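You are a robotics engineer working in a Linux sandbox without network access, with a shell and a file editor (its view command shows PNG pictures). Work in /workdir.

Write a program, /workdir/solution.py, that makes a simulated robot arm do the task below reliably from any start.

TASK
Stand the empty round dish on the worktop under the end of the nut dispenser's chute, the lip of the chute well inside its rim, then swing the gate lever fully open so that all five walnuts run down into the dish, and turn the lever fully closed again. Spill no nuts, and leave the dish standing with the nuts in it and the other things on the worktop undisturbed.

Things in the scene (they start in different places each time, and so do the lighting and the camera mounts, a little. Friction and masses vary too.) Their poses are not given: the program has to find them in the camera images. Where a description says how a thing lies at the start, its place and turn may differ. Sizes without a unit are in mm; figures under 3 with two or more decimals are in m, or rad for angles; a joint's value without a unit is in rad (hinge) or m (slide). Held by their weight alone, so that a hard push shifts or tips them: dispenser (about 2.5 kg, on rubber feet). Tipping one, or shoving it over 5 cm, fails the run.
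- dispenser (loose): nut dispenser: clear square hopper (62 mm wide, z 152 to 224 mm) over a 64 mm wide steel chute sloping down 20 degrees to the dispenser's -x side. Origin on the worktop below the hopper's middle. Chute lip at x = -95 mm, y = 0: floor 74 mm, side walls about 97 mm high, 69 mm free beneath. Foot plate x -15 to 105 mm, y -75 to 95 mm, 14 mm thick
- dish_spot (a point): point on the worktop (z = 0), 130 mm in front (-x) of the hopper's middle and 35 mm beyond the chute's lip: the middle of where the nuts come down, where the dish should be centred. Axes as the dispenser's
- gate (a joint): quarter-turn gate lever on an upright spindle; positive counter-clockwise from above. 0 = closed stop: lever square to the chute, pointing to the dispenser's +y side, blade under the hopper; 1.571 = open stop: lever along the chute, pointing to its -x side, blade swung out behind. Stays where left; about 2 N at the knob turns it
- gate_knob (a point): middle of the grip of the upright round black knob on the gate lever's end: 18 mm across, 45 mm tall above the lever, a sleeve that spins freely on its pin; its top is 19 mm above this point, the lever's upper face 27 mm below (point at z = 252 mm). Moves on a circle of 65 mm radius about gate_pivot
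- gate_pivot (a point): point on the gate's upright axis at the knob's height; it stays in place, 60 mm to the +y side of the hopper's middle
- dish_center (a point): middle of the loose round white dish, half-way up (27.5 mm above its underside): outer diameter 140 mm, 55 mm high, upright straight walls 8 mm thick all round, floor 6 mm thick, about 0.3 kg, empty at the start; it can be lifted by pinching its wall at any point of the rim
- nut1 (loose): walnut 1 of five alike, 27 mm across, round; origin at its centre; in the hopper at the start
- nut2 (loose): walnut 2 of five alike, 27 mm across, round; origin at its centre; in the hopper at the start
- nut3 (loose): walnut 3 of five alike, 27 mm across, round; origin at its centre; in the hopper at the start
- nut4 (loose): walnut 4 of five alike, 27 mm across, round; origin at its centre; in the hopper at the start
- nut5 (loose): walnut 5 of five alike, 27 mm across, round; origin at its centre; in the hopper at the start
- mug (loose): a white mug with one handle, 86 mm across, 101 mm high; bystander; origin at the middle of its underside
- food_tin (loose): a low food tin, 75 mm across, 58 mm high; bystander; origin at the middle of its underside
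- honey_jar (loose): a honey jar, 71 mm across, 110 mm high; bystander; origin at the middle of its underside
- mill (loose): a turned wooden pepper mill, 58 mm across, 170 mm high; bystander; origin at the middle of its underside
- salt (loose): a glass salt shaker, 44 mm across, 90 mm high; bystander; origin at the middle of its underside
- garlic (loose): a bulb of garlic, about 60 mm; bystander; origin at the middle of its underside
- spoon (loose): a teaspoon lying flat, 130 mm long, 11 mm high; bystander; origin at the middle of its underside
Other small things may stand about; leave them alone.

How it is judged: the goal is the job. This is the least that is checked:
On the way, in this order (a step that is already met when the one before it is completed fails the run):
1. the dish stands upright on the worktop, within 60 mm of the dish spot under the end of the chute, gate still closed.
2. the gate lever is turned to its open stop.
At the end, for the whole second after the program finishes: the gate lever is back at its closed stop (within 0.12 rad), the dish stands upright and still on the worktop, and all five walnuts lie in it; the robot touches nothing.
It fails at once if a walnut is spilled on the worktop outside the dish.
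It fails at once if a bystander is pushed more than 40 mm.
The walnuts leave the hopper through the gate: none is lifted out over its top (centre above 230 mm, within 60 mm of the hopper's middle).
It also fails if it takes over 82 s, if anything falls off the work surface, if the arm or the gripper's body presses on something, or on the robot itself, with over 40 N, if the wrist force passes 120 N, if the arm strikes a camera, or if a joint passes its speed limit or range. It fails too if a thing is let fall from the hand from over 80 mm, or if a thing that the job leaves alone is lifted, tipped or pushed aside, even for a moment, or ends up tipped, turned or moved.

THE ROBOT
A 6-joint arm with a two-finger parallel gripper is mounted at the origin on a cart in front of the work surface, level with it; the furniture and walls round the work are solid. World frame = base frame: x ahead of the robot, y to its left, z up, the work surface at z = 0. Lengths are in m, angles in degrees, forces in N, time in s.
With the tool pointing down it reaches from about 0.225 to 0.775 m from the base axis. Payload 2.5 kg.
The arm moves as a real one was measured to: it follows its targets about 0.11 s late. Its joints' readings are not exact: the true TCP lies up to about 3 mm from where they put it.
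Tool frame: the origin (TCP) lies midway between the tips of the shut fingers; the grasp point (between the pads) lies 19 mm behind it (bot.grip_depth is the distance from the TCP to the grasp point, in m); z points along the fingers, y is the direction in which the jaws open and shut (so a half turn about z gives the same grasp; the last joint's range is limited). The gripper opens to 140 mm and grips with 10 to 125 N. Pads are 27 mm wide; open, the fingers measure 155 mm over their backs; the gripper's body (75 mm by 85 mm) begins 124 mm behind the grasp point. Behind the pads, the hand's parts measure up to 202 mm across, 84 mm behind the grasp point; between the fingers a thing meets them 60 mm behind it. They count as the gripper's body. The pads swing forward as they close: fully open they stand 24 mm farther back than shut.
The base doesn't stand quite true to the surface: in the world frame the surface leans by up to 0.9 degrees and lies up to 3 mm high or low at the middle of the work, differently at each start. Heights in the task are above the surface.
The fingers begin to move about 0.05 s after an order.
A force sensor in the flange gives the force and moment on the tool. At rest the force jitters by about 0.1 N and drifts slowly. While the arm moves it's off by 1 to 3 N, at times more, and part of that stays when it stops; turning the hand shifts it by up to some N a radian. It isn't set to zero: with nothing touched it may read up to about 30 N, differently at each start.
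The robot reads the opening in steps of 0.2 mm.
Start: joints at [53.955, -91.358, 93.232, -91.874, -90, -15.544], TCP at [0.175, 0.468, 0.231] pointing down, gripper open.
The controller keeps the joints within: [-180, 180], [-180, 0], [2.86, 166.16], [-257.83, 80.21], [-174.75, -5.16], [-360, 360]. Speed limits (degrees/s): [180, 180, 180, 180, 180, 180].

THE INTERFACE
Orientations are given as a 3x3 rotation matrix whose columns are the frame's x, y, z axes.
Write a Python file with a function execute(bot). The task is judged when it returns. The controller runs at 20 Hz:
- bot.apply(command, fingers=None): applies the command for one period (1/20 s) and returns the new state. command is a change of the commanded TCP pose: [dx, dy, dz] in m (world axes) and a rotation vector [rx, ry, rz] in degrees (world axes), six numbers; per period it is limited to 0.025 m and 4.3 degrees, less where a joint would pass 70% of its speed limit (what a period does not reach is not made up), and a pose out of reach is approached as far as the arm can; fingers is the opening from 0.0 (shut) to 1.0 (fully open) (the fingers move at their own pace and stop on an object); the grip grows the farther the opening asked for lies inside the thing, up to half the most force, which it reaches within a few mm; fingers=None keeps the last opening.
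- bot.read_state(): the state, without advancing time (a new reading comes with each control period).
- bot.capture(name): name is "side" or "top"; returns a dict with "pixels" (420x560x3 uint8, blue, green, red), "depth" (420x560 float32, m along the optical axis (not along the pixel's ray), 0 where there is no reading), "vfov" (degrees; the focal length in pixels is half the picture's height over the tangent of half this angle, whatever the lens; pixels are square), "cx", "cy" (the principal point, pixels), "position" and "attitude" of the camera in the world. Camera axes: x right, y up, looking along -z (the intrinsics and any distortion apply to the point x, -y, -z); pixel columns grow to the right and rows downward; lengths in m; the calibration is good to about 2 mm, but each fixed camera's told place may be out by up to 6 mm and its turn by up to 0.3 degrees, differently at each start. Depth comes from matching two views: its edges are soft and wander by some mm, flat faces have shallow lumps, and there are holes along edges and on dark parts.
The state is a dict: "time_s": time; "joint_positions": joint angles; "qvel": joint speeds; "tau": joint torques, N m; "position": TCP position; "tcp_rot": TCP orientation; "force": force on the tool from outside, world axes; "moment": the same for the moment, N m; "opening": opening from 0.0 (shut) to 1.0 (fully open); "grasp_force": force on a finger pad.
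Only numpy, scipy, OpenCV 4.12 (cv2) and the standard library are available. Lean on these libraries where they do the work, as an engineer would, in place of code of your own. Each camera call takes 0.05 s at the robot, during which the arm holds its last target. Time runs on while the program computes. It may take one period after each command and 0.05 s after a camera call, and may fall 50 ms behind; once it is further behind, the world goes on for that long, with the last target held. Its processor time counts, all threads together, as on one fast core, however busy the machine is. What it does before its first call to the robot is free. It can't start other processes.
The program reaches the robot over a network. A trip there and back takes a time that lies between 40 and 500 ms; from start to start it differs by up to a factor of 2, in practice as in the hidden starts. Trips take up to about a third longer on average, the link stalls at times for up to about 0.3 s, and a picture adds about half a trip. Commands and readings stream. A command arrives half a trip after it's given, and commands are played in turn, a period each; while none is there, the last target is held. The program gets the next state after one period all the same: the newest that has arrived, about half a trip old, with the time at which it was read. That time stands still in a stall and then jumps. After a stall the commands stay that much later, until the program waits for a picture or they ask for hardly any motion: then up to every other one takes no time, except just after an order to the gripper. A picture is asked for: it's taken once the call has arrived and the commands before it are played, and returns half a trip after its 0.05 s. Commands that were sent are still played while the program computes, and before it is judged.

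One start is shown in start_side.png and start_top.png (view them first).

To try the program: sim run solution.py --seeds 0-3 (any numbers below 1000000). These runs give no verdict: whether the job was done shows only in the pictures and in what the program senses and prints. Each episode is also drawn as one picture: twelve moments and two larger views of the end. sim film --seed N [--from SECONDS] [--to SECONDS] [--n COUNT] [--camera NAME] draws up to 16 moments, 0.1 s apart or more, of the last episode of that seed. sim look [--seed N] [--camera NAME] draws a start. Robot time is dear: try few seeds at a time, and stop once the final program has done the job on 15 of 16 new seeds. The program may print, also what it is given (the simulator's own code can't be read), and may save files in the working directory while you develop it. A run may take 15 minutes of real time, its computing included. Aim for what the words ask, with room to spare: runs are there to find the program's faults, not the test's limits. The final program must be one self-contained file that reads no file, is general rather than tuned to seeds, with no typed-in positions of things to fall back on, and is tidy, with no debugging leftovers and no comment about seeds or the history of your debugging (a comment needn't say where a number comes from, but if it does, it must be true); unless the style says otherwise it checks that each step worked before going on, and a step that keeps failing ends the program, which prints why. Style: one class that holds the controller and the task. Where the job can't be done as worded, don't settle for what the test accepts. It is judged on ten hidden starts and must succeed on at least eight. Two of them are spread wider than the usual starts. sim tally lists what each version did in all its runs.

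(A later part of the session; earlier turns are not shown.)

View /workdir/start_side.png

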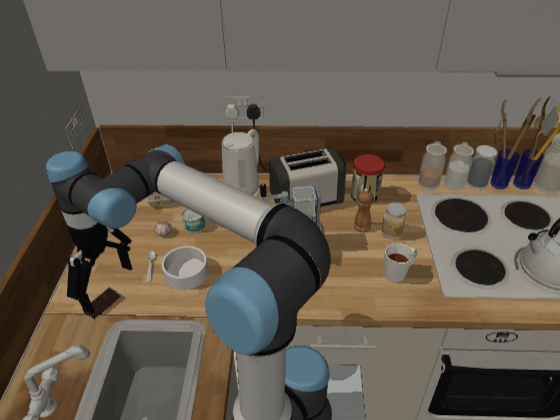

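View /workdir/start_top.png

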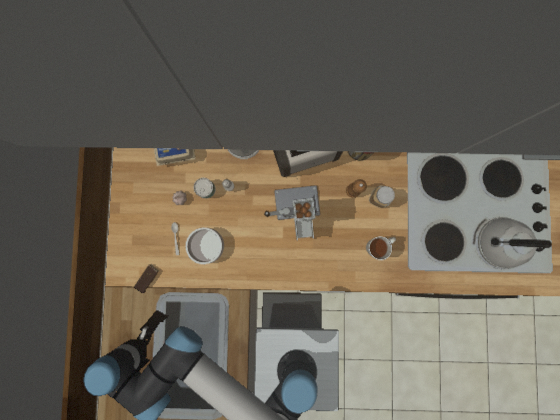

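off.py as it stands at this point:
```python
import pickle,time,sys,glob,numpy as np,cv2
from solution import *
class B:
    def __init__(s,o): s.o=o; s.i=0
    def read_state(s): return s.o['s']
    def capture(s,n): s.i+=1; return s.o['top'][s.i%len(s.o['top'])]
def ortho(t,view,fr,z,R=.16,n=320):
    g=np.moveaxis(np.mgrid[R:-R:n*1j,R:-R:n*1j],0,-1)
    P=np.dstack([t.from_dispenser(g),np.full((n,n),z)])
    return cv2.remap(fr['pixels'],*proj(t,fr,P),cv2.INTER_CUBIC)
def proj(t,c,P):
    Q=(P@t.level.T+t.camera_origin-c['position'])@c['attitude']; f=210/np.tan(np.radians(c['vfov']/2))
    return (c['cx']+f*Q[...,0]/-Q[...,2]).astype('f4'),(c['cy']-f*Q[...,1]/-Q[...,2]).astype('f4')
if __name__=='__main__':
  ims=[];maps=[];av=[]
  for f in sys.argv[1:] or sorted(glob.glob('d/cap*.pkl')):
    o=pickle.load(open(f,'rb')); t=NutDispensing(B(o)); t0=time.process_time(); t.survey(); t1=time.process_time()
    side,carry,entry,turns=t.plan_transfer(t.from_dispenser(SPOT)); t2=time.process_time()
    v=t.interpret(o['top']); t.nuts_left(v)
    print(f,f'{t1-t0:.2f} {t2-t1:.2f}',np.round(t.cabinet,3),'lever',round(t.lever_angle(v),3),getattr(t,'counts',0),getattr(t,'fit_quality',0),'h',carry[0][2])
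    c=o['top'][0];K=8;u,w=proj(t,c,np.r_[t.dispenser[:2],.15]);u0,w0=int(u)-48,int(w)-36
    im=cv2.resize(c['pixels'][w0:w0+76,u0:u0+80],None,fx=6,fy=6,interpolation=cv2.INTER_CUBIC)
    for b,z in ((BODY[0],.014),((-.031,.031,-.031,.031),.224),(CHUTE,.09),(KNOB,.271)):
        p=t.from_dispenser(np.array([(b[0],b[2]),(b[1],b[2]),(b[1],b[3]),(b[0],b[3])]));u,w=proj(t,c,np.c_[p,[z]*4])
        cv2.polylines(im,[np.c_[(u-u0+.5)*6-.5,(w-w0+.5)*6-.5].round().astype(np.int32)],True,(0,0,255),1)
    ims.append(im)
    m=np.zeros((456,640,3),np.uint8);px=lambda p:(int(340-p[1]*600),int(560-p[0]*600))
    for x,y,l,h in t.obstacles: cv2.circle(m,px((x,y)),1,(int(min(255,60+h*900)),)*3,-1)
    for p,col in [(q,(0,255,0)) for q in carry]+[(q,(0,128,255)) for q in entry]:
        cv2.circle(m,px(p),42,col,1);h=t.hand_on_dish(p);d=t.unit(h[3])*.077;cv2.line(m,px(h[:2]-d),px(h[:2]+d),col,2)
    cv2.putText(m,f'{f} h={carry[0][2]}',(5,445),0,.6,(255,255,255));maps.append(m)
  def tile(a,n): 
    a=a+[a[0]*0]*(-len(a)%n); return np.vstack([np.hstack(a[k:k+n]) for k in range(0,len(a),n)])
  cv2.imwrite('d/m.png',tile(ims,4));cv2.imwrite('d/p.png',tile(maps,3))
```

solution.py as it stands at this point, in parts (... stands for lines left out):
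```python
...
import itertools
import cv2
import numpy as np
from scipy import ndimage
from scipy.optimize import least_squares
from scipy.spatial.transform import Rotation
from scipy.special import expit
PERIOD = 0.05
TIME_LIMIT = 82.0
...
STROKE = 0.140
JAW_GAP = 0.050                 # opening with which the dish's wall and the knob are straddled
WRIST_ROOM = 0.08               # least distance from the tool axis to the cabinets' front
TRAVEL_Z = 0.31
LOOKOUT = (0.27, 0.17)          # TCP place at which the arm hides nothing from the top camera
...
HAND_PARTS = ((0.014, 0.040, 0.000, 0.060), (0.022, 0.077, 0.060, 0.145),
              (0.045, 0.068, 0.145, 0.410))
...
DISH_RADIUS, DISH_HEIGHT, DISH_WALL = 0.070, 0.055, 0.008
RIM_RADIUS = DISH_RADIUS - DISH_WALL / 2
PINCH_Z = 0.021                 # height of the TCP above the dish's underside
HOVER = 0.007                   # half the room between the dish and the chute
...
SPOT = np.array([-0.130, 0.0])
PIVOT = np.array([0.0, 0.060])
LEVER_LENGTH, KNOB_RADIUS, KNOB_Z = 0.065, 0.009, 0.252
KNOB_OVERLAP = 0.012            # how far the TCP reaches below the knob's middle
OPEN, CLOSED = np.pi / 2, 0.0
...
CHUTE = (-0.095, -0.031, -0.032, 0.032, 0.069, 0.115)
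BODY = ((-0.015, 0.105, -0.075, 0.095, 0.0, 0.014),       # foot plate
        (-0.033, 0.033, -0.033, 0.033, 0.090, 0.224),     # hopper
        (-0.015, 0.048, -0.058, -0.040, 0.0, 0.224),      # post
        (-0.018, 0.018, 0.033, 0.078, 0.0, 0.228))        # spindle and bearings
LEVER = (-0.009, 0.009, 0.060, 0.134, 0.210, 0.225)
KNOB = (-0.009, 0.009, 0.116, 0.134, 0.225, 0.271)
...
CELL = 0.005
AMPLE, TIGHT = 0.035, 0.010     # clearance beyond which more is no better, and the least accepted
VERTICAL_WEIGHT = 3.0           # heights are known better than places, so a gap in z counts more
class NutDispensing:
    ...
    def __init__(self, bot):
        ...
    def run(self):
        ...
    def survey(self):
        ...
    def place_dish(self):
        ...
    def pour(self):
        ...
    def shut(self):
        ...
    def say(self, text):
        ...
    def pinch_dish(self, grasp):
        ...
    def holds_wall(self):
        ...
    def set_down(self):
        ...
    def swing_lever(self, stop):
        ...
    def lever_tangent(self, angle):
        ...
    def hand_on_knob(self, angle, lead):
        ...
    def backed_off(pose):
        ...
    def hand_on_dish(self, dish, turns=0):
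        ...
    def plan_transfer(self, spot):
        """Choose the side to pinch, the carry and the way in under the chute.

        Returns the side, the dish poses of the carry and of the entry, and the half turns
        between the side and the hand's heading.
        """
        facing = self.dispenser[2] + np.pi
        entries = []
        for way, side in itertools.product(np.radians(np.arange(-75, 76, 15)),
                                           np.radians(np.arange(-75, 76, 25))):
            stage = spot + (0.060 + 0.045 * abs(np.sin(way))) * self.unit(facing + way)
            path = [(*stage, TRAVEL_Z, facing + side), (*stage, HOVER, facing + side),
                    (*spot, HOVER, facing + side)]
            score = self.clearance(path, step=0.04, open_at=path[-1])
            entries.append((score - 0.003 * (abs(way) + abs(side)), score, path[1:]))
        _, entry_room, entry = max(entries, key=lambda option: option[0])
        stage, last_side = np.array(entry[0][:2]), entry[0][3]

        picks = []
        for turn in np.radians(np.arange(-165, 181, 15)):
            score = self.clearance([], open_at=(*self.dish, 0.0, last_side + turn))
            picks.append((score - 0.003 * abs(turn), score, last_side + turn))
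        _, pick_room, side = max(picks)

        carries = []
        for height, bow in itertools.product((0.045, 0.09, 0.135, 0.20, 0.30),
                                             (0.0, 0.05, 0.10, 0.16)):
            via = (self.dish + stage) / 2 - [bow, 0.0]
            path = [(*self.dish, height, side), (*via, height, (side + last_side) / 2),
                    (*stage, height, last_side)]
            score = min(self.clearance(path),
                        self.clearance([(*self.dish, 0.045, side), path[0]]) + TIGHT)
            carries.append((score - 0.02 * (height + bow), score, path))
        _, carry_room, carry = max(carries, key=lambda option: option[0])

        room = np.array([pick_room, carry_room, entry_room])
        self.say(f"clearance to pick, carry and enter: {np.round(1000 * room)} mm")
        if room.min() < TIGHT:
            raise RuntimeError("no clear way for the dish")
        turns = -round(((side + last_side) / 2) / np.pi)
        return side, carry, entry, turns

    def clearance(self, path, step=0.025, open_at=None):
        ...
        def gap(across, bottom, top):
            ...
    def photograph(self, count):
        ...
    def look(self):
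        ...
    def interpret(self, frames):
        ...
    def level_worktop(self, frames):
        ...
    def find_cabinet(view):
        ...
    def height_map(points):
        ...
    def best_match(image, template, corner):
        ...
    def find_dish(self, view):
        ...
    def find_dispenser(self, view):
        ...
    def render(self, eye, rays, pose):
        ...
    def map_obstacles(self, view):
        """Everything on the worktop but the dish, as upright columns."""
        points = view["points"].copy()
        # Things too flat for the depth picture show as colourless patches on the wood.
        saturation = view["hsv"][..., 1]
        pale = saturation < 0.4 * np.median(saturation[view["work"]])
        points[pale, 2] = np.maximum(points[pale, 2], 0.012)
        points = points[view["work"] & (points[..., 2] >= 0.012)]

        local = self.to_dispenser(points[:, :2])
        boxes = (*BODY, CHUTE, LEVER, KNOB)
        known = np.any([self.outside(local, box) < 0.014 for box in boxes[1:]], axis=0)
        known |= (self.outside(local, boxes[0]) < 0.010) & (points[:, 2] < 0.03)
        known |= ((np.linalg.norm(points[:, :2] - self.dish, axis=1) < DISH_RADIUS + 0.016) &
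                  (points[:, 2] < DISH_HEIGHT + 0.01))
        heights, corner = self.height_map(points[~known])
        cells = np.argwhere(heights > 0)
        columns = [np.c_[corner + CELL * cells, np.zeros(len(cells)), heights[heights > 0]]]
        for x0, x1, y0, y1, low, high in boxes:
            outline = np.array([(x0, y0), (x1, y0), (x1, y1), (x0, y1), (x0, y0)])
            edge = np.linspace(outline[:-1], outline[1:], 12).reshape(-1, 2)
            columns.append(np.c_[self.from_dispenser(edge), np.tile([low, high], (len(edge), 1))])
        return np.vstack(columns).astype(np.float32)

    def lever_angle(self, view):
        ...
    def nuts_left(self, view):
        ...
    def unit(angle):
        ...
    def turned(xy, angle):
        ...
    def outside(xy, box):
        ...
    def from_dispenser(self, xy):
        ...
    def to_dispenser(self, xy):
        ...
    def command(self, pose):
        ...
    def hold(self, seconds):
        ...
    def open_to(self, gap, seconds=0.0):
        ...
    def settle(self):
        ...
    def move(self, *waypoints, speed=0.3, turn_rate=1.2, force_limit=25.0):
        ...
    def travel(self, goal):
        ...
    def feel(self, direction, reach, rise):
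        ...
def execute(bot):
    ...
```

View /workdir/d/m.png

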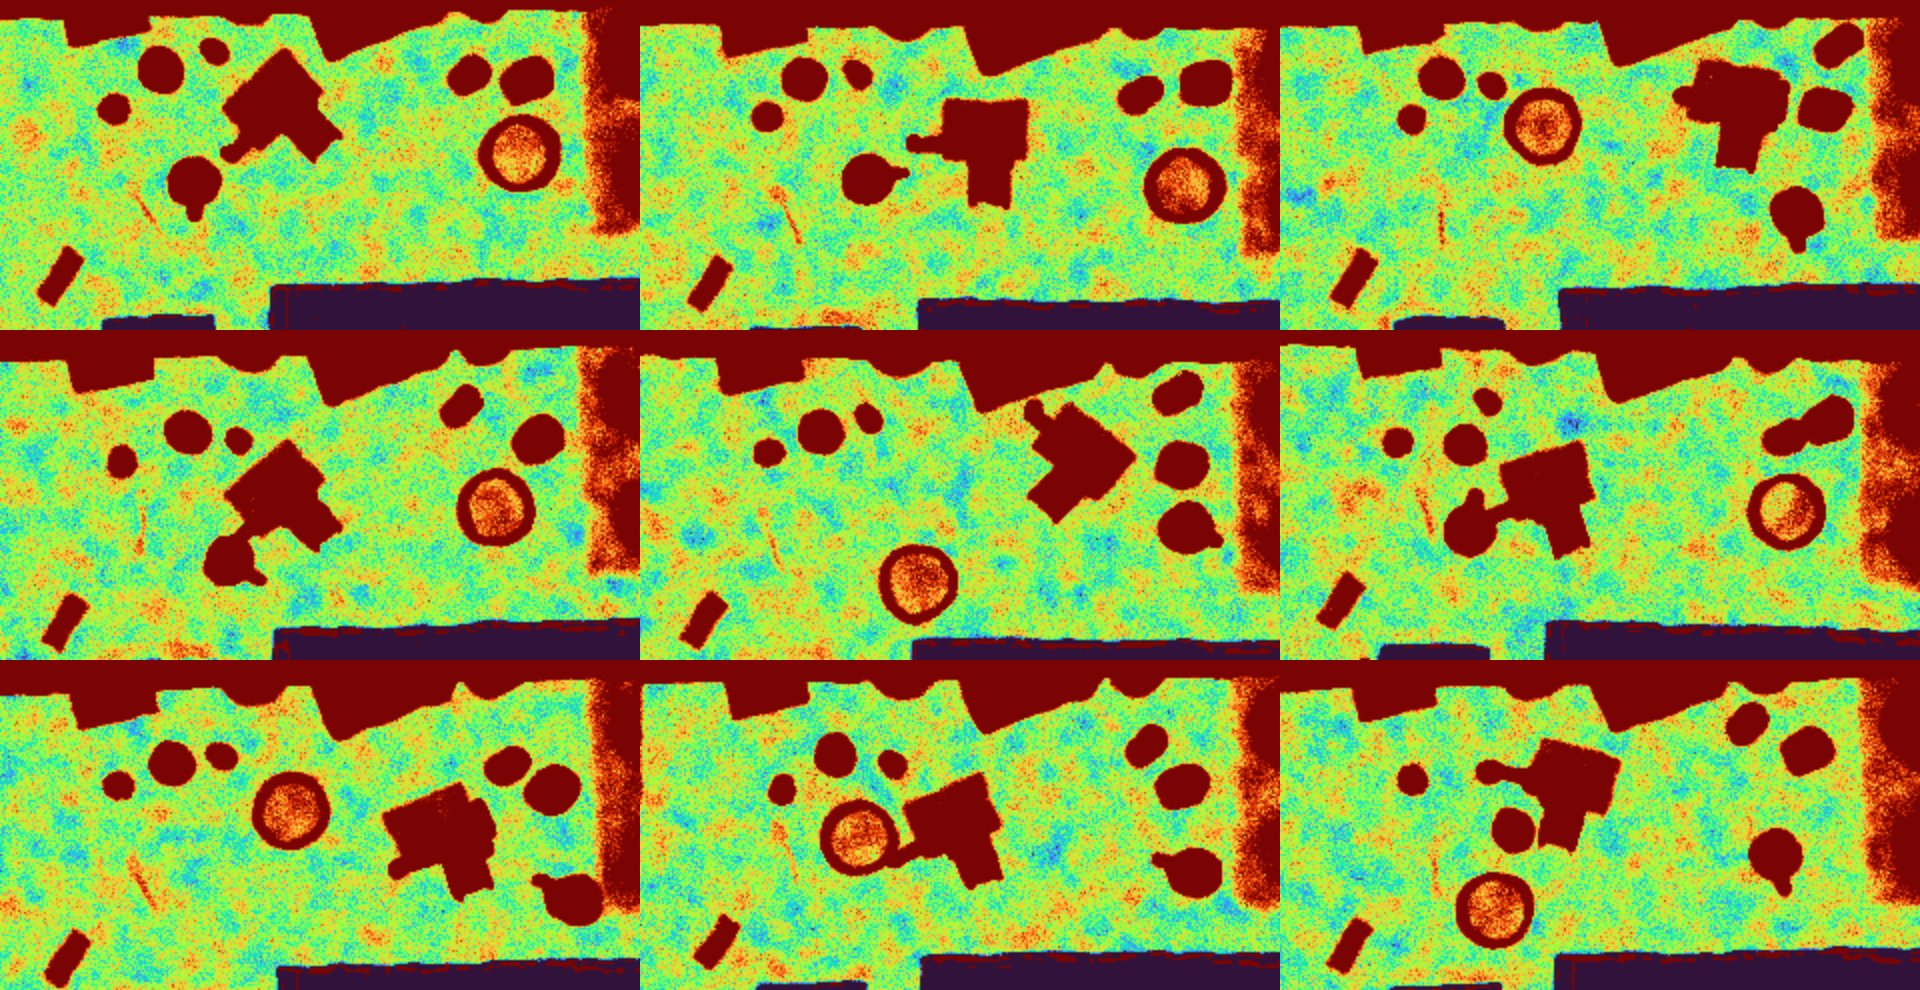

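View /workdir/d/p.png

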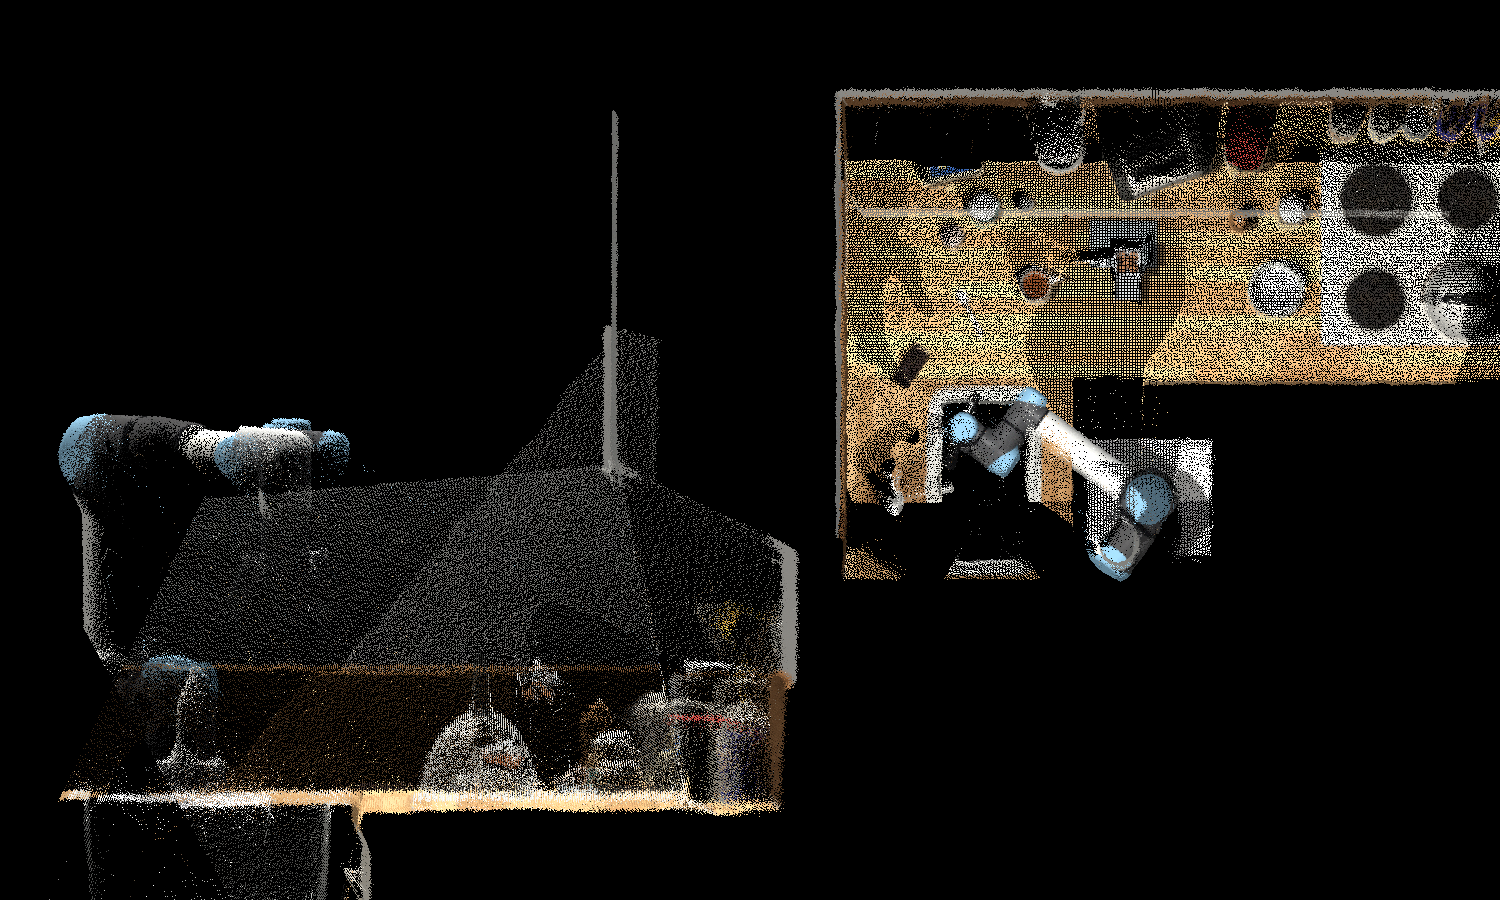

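```bash
cd /workdir; python3 - <<'E'
s=open('solution.py').read()
s=s.replace('''        points = points[view["work"] & (points[..., 2] >= 0.012)]
''','''        raised = view["work"] & (points[..., 2] >= 0.012)
        points = points[raised & ndimage.median_filter(raised, size=3)]
''')
s=s.replace('''        known |= (self.outside(local, boxes[0])''','''        known |= (self.outside(local, CHUTE) < 0.025) & (points[:, 2] < 0.03)     # its blurred edge
        known |= (self.outside(local, boxes[0])''')
open('solution.py','w').write(s)
E
OMP_NUM_THREADS=1 python3 off.py
```

```text
  0.0 s  dispenser at [0.637 0.152 0.775], dish at [ 0.549 -0.287]
  0.0 s  clearance to pick, carry and enter: [35. 35. 21.] mm
d/cap0.pkl 0.14 0.10 [0.714 0.515] lever -0.014 [143, 0] 0.7420237010027347 h 0.135
  0.0 s  dispenser at [0.597 0.06  0.022], dish at [ 0.53  -0.314]
  0.0 s  clearance to pick, carry and enter: [35. 35. 21.] mm
d/cap1.pkl 0.12 0.09 [0.721 0.512] lever 0.012 [131, 0] 0.7371854613233924 h 0.135
  0.0 s  dispenser at [ 0.637 -0.169 -0.146], dish at [0.625 0.211]
  0.0 s  clearance to pick, carry and enter: [35. 35. 20.] mm
d/cap2.pkl 0.10 0.10 [0.718 0.51 ] lever 0.013 [118, 0] 0.8080313418217434 h 0.135
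  0.0 s  dispenser at [0.554 0.145 0.716], dish at [ 0.528 -0.249]
  0.0 s  clearance to pick, carry and enter: [35. 35. 21.] mm
d/cap3.pkl 0.11 0.08 [0.717 0.506] lever -0.003 [137, 0] 0.7228003784295175 h 0.135
  0.0 s  dispenser at [ 0.62  -0.116 -0.693], dish at [0.405 0.18 ]
  0.0 s  clearance to pick, carry and enter: [35. 35. 21.] mm
d/cap4.pkl 0.12 0.06 [0.71  0.513] lever -0.018 [121, 0] 0.7463235294117647 h 0.135
  0.0 s  dispenser at [0.544 0.178 0.36 ], dish at [ 0.533 -0.269]
  0.0 s  clearance to pick, carry and enter: [35. 35. 21.] mm
d/cap5.pkl 0.11 0.09 [0.718 0.515] lever -0.0 [128, 0] 0.7483124397299904 h 0.135
  0.0 s  dispenser at [ 0.532 -0.14   0.379], dish at [0.601 0.162]
  0.0 s  clearance to pick, carry and enter: [35. 35. 21.] mm
d/cap6.pkl 0.11 0.13 [0.716 0.52 ] lever -0.008 [137, 0] 0.7439379243452958 h 0.135
  0.0 s  dispenser at [0.542 0.111 0.415], dish at [0.537 0.316]
  0.0 s  clearance to pick, carry and enter: [35. 10. 21.] mm
Traceback (most recent call last):
  File "/workdir/off.py", line 18, in <module>
    side,carry,entry,turns=t.plan_transfer(t.from_dispenser(SPOT)); t2=time.process_time()
                           ~~~~~~~~~~~~~~~^^^^^^^^^^^^^^^^^^^^^^^^
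  File "/workdir/solution.py", line 278, in plan_transfer
    raise RuntimeError("no clear way for the dish")
RuntimeError: no clear way for the dish
```

```bash
cd /workdir; python3 - <<'E'
s=open('solution.py').read()
a=s.index('        raised = view["work"] & (points[..., 2] >= 0.012)'); b=s.index('        known |= ((np.linalg.norm(points[:, :2] - self.dish')
s=s[:a]+'''        raised = view["work"] & (points[..., 2] >= 0.012)
        raised &= ndimage.median_filter(raised, size=3)
        # The dispenser, with its blurred edges, is replaced by its model, which has overhangs.
        modelled = np.zeros_like(raised)
        modelled[view["work"]] = self.render(view["eye"], view["rays"][view["work"]],
                                             self.dispenser) > 0.03
        points = points[raised & ~ndimage.binary_dilation(modelled, np.ones((3, 3)), iterations=4)]
        known = ((self.outside(self.to_dispenser(points[:, :2]), BODY[0]) < 0.010) &
                 (points[:, 2] < 0.03))
'''+s[b:]
s=s.replace("low, high in boxes:","low, high in (*BODY, CHUTE, LEVER, KNOB):")
open('solution.py','w').write(s)
E
OMP_NUM_THREADS=1 python3 off.py
```

```text
  0.0 s  dispenser at [0.637 0.152 0.775], dish at [ 0.549 -0.287]
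  0.0 s  clearance to pick, carry and enter: [35. 35. 21.] mm
d/cap0.pkl 0.13 0.09 [0.714 0.515] lever -0.014 [143, 0] 0.7420237010027347 h 0.135
  0.0 s  dispenser at [0.597 0.06  0.022], dish at [ 0.53  -0.314]
  0.0 s  clearance to pick, carry and enter: [35. 35. 21.] mm
d/cap1.pkl 0.12 0.08 [0.721 0.512] lever 0.012 [131, 0] 0.7371854613233924 h 0.135
  0.0 s  dispenser at [ 0.637 -0.169 -0.146], dish at [0.625 0.211]
  0.0 s  clearance to pick, carry and enter: [35. 35. 20.] mm
d/cap2.pkl 0.10 0.09 [0.718 0.51 ] lever 0.013 [118, 0] 0.8080313418217434 h 0.135
  0.0 s  dispenser at [0.554 0.145 0.716], dish at [ 0.528 -0.249]
  0.0 s  clearance to pick, carry and enter: [35. 35. 21.] mm
d/cap3.pkl 0.11 0.07 [0.717 0.506] lever -0.003 [137, 0] 0.7228003784295175 h 0.135
  0.0 s  dispenser at [ 0.62  -0.116 -0.693], dish at [0.405 0.18 ]
  0.0 s  clearance to pick, carry and enter: [35. 35. 21.] mm
d/cap4.pkl 0.13 0.05 [0.71  0.513] lever -0.018 [121, 0] 0.7463235294117647 h 0.135
  0.0 s  dispenser at [0.544 0.178 0.36 ], dish at [ 0.533 -0.269]
  0.0 s  clearance to pick, carry and enter: [35. 35. 21.] mm
d/cap5.pkl 0.11 0.07 [0.718 0.515] lever -0.0 [128, 0] 0.7483124397299904 h 0.135
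  0.0 s  dispenser at [ 0.532 -0.14   0.379], dish at [0.601 0.162]
  0.0 s  clearance to pick, carry and enter: [35. 35. 21.] mm
d/cap6.pkl 0.12 0.12 [0.716 0.52 ] lever -0.008 [137, 0] 0.7439379243452958 h 0.135
  0.0 s  dispenser at [0.542 0.111 0.415], dish at [0.537 0.316]
  0.0 s  clearance to pick, carry and enter: [35. 28. 21.] mm
d/cap7.pkl 0.11 0.06 [0.721 0.525] lever 0.005 [134, 0] 0.7269076305220884 h 0.3
  0.0 s  dispenser at [ 0.621  0.161 -0.245], dish at [0.404 0.307]
  0.0 s  clearance to pick, carry and enter: [35. 35.  0.] mm
Traceback (most recent call last):
  File "/workdir/off.py", line 18, in <module>
    side,carry,entry,turns=t.plan_transfer(t.from_dispenser(SPOT)); t2=time.process_time()
                           ~~~~~~~~~~~~~~~^^^^^^^^^^^^^^^^^^^^^^^^
  File "/workdir/solution.py", line 278, in plan_transfer
    raise RuntimeError("no clear way for the dish")
RuntimeError: no clear way for the dish
```

```bash
cd /workdir; sed -i 's/^from solution import \*/import solution; solution.TIGHT0=0\nfrom solution import */' off.py; sed 's/room.min() < TIGHT/False/' solution.py > /tmp/solution.py; cp off.py /tmp/off.py; OMP_NUM_THREADS=1 python3 /tmp/off.py | tail -6
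```

View /workdir/d/m.png

View /workdir/d/p.png

```text
  0.0 s  dispenser at [ 0.621  0.161 -0.245], dish at [0.404 0.307]
  0.0 s  clearance to pick, carry and enter: [35. 35.  0.] mm
d/cap8.pkl 0.10 0.07 [0.721 0.501] lever 0.002 [120, 0] 0.7319391634980988 h 0.135
  0.0 s  dispenser at [ 0.601 -0.05   0.443], dish at [ 0.617 -0.293]
  0.0 s  clearance to pick, carry and enter: [35. 35. 21.] mm
d/cap9.pkl 0.12 0.08 [0.715 0.506] lever 0.045 [128, 0] 0.741 h 0.135
```

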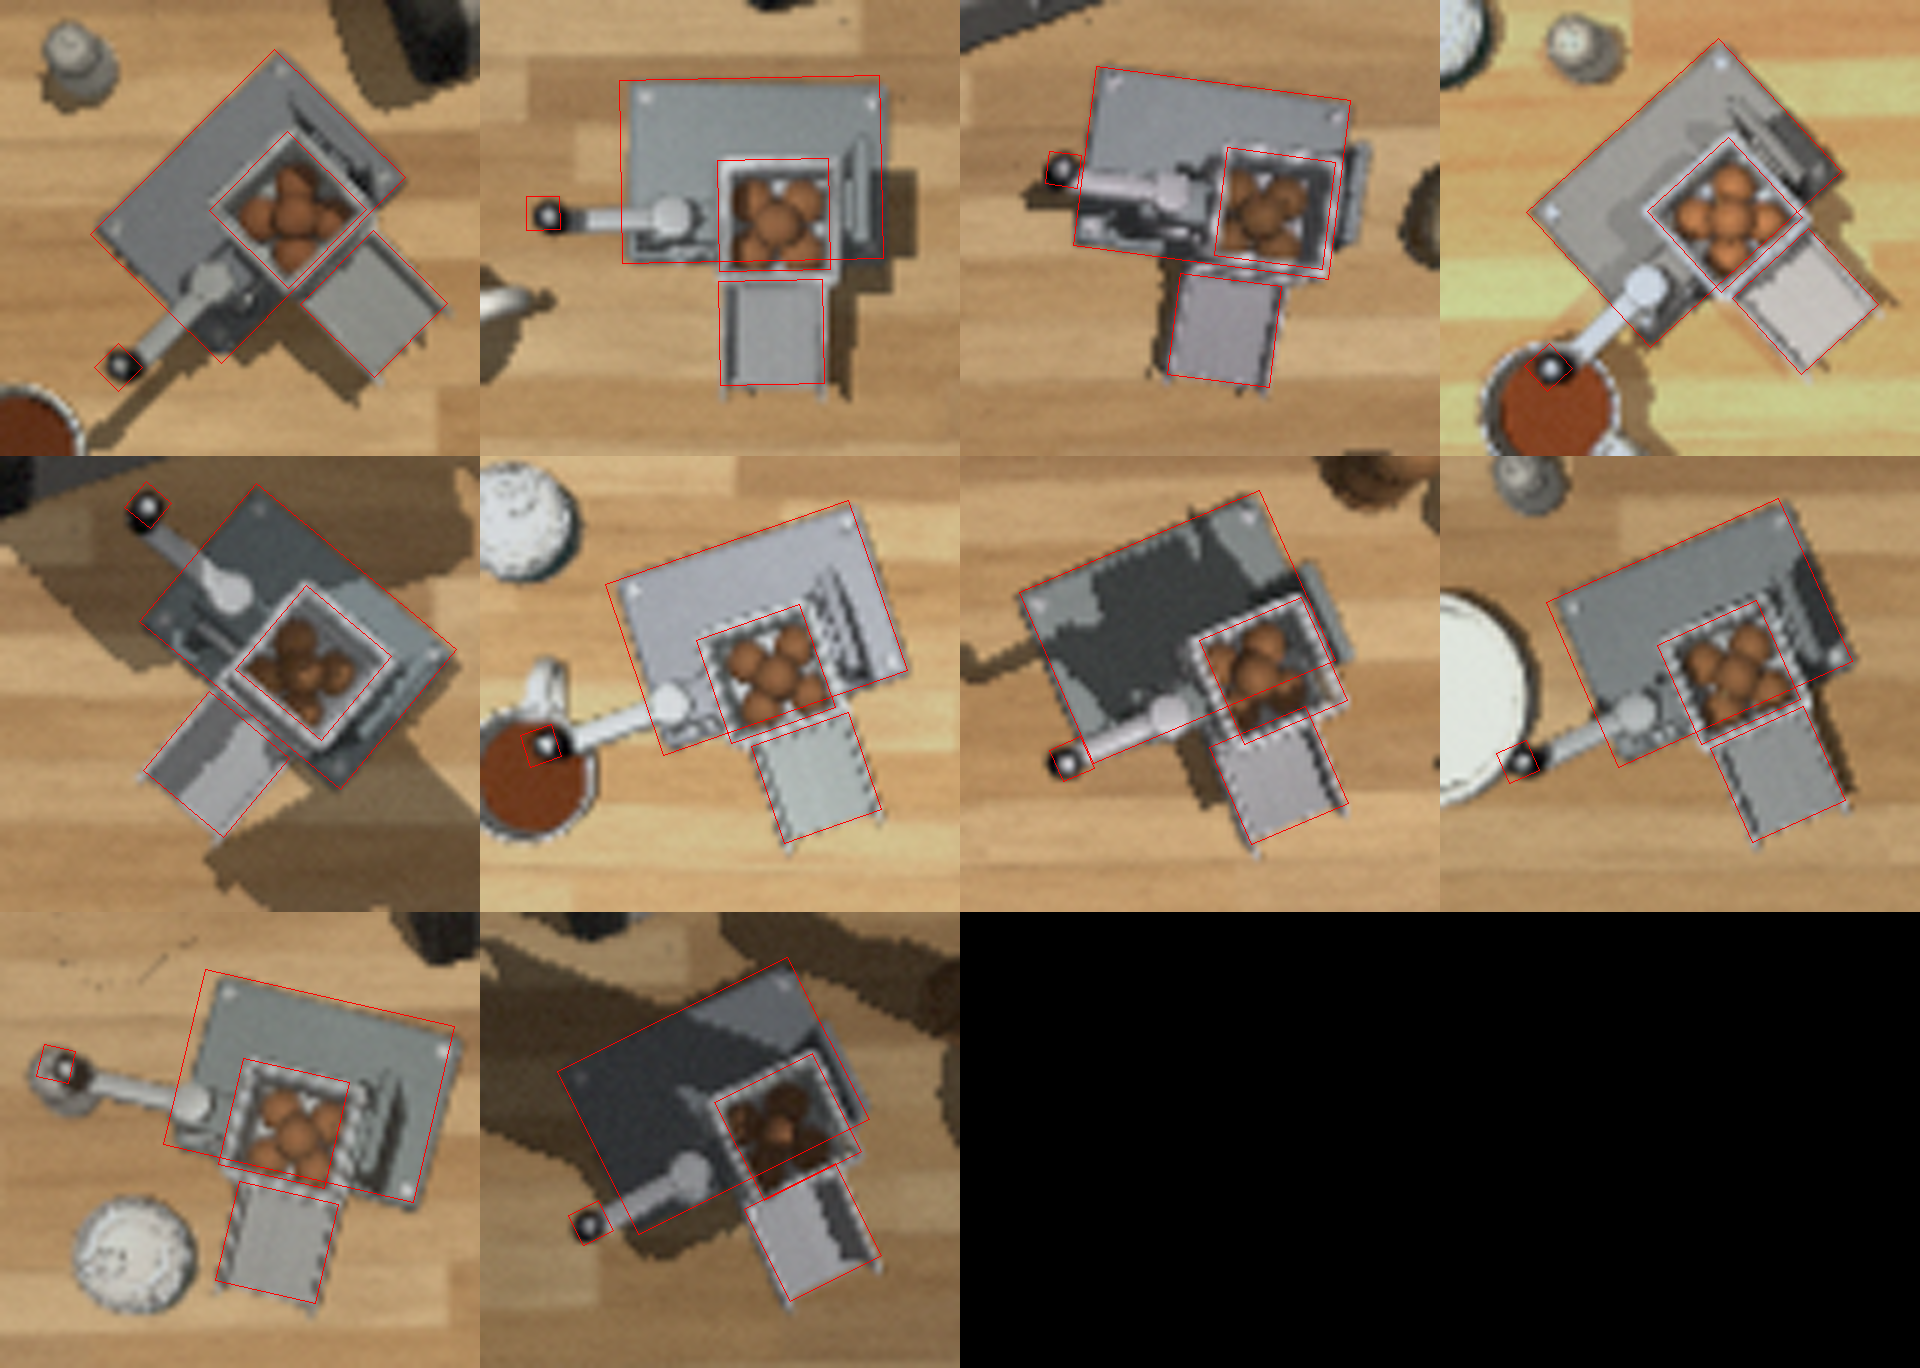

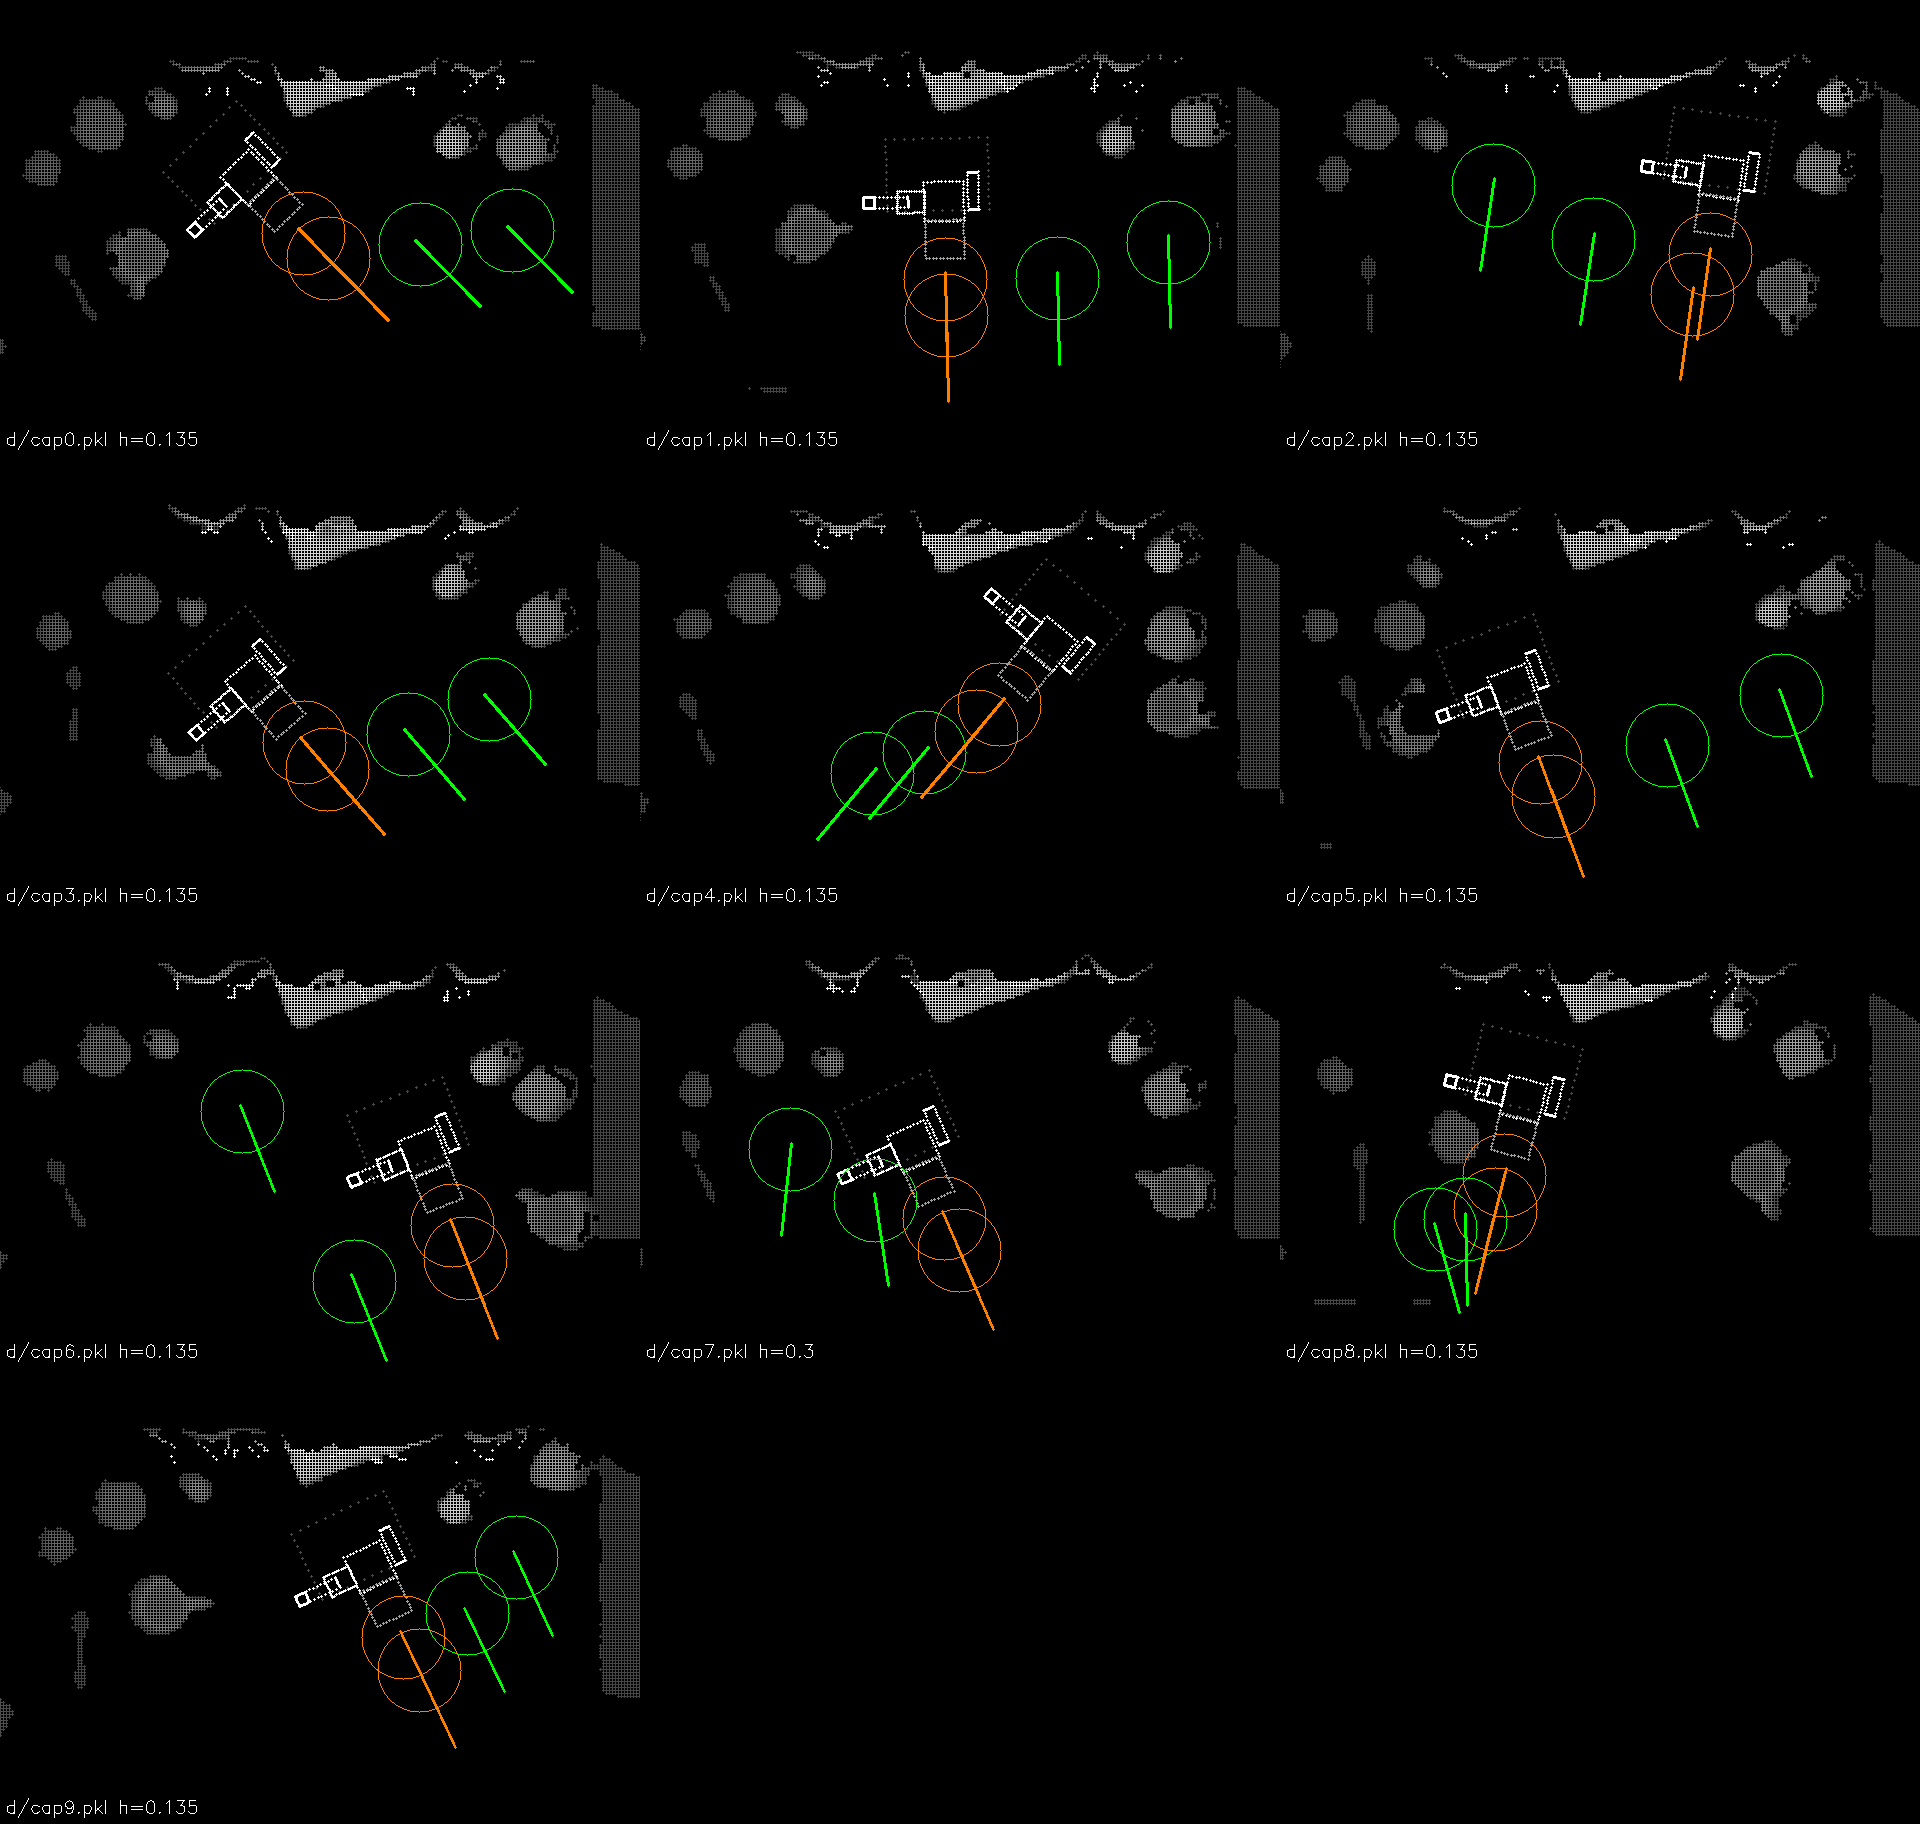

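```bash
cd /workdir; cat > avg.py <<'E'
from off import *
import io,contextlib
Hs=[];A={.224:[],.09:[],.014:[],.271:[]}
for f in sorted(glob.glob('d/cap*.pkl')):
    o=pickle.load(open(f,'rb')); t=NutDispensing(B(o))
    with contextlib.redirect_stdout(io.StringIO()): t.survey()
    v=t.interpret(o['top'])
    for z in A: A[z].append(ortho(t,v,o['top'][0],z,.15,600))
out=[]
for z in (.224,.09,.271):
    im=np.mean(A[z],0).astype(np.uint8)
    for k in range(-15,16):
        p=300-k*20
        for q in range(0,600,20): cv2.circle(im,(p,q),1 if (k%5 or q%100) else 3,(0,0,255),-1)
    out.append(im)
cv2.imwrite('d/m.png',np.hstack(out))
E
python3 avg.py
```

View /workdir/d/m.png

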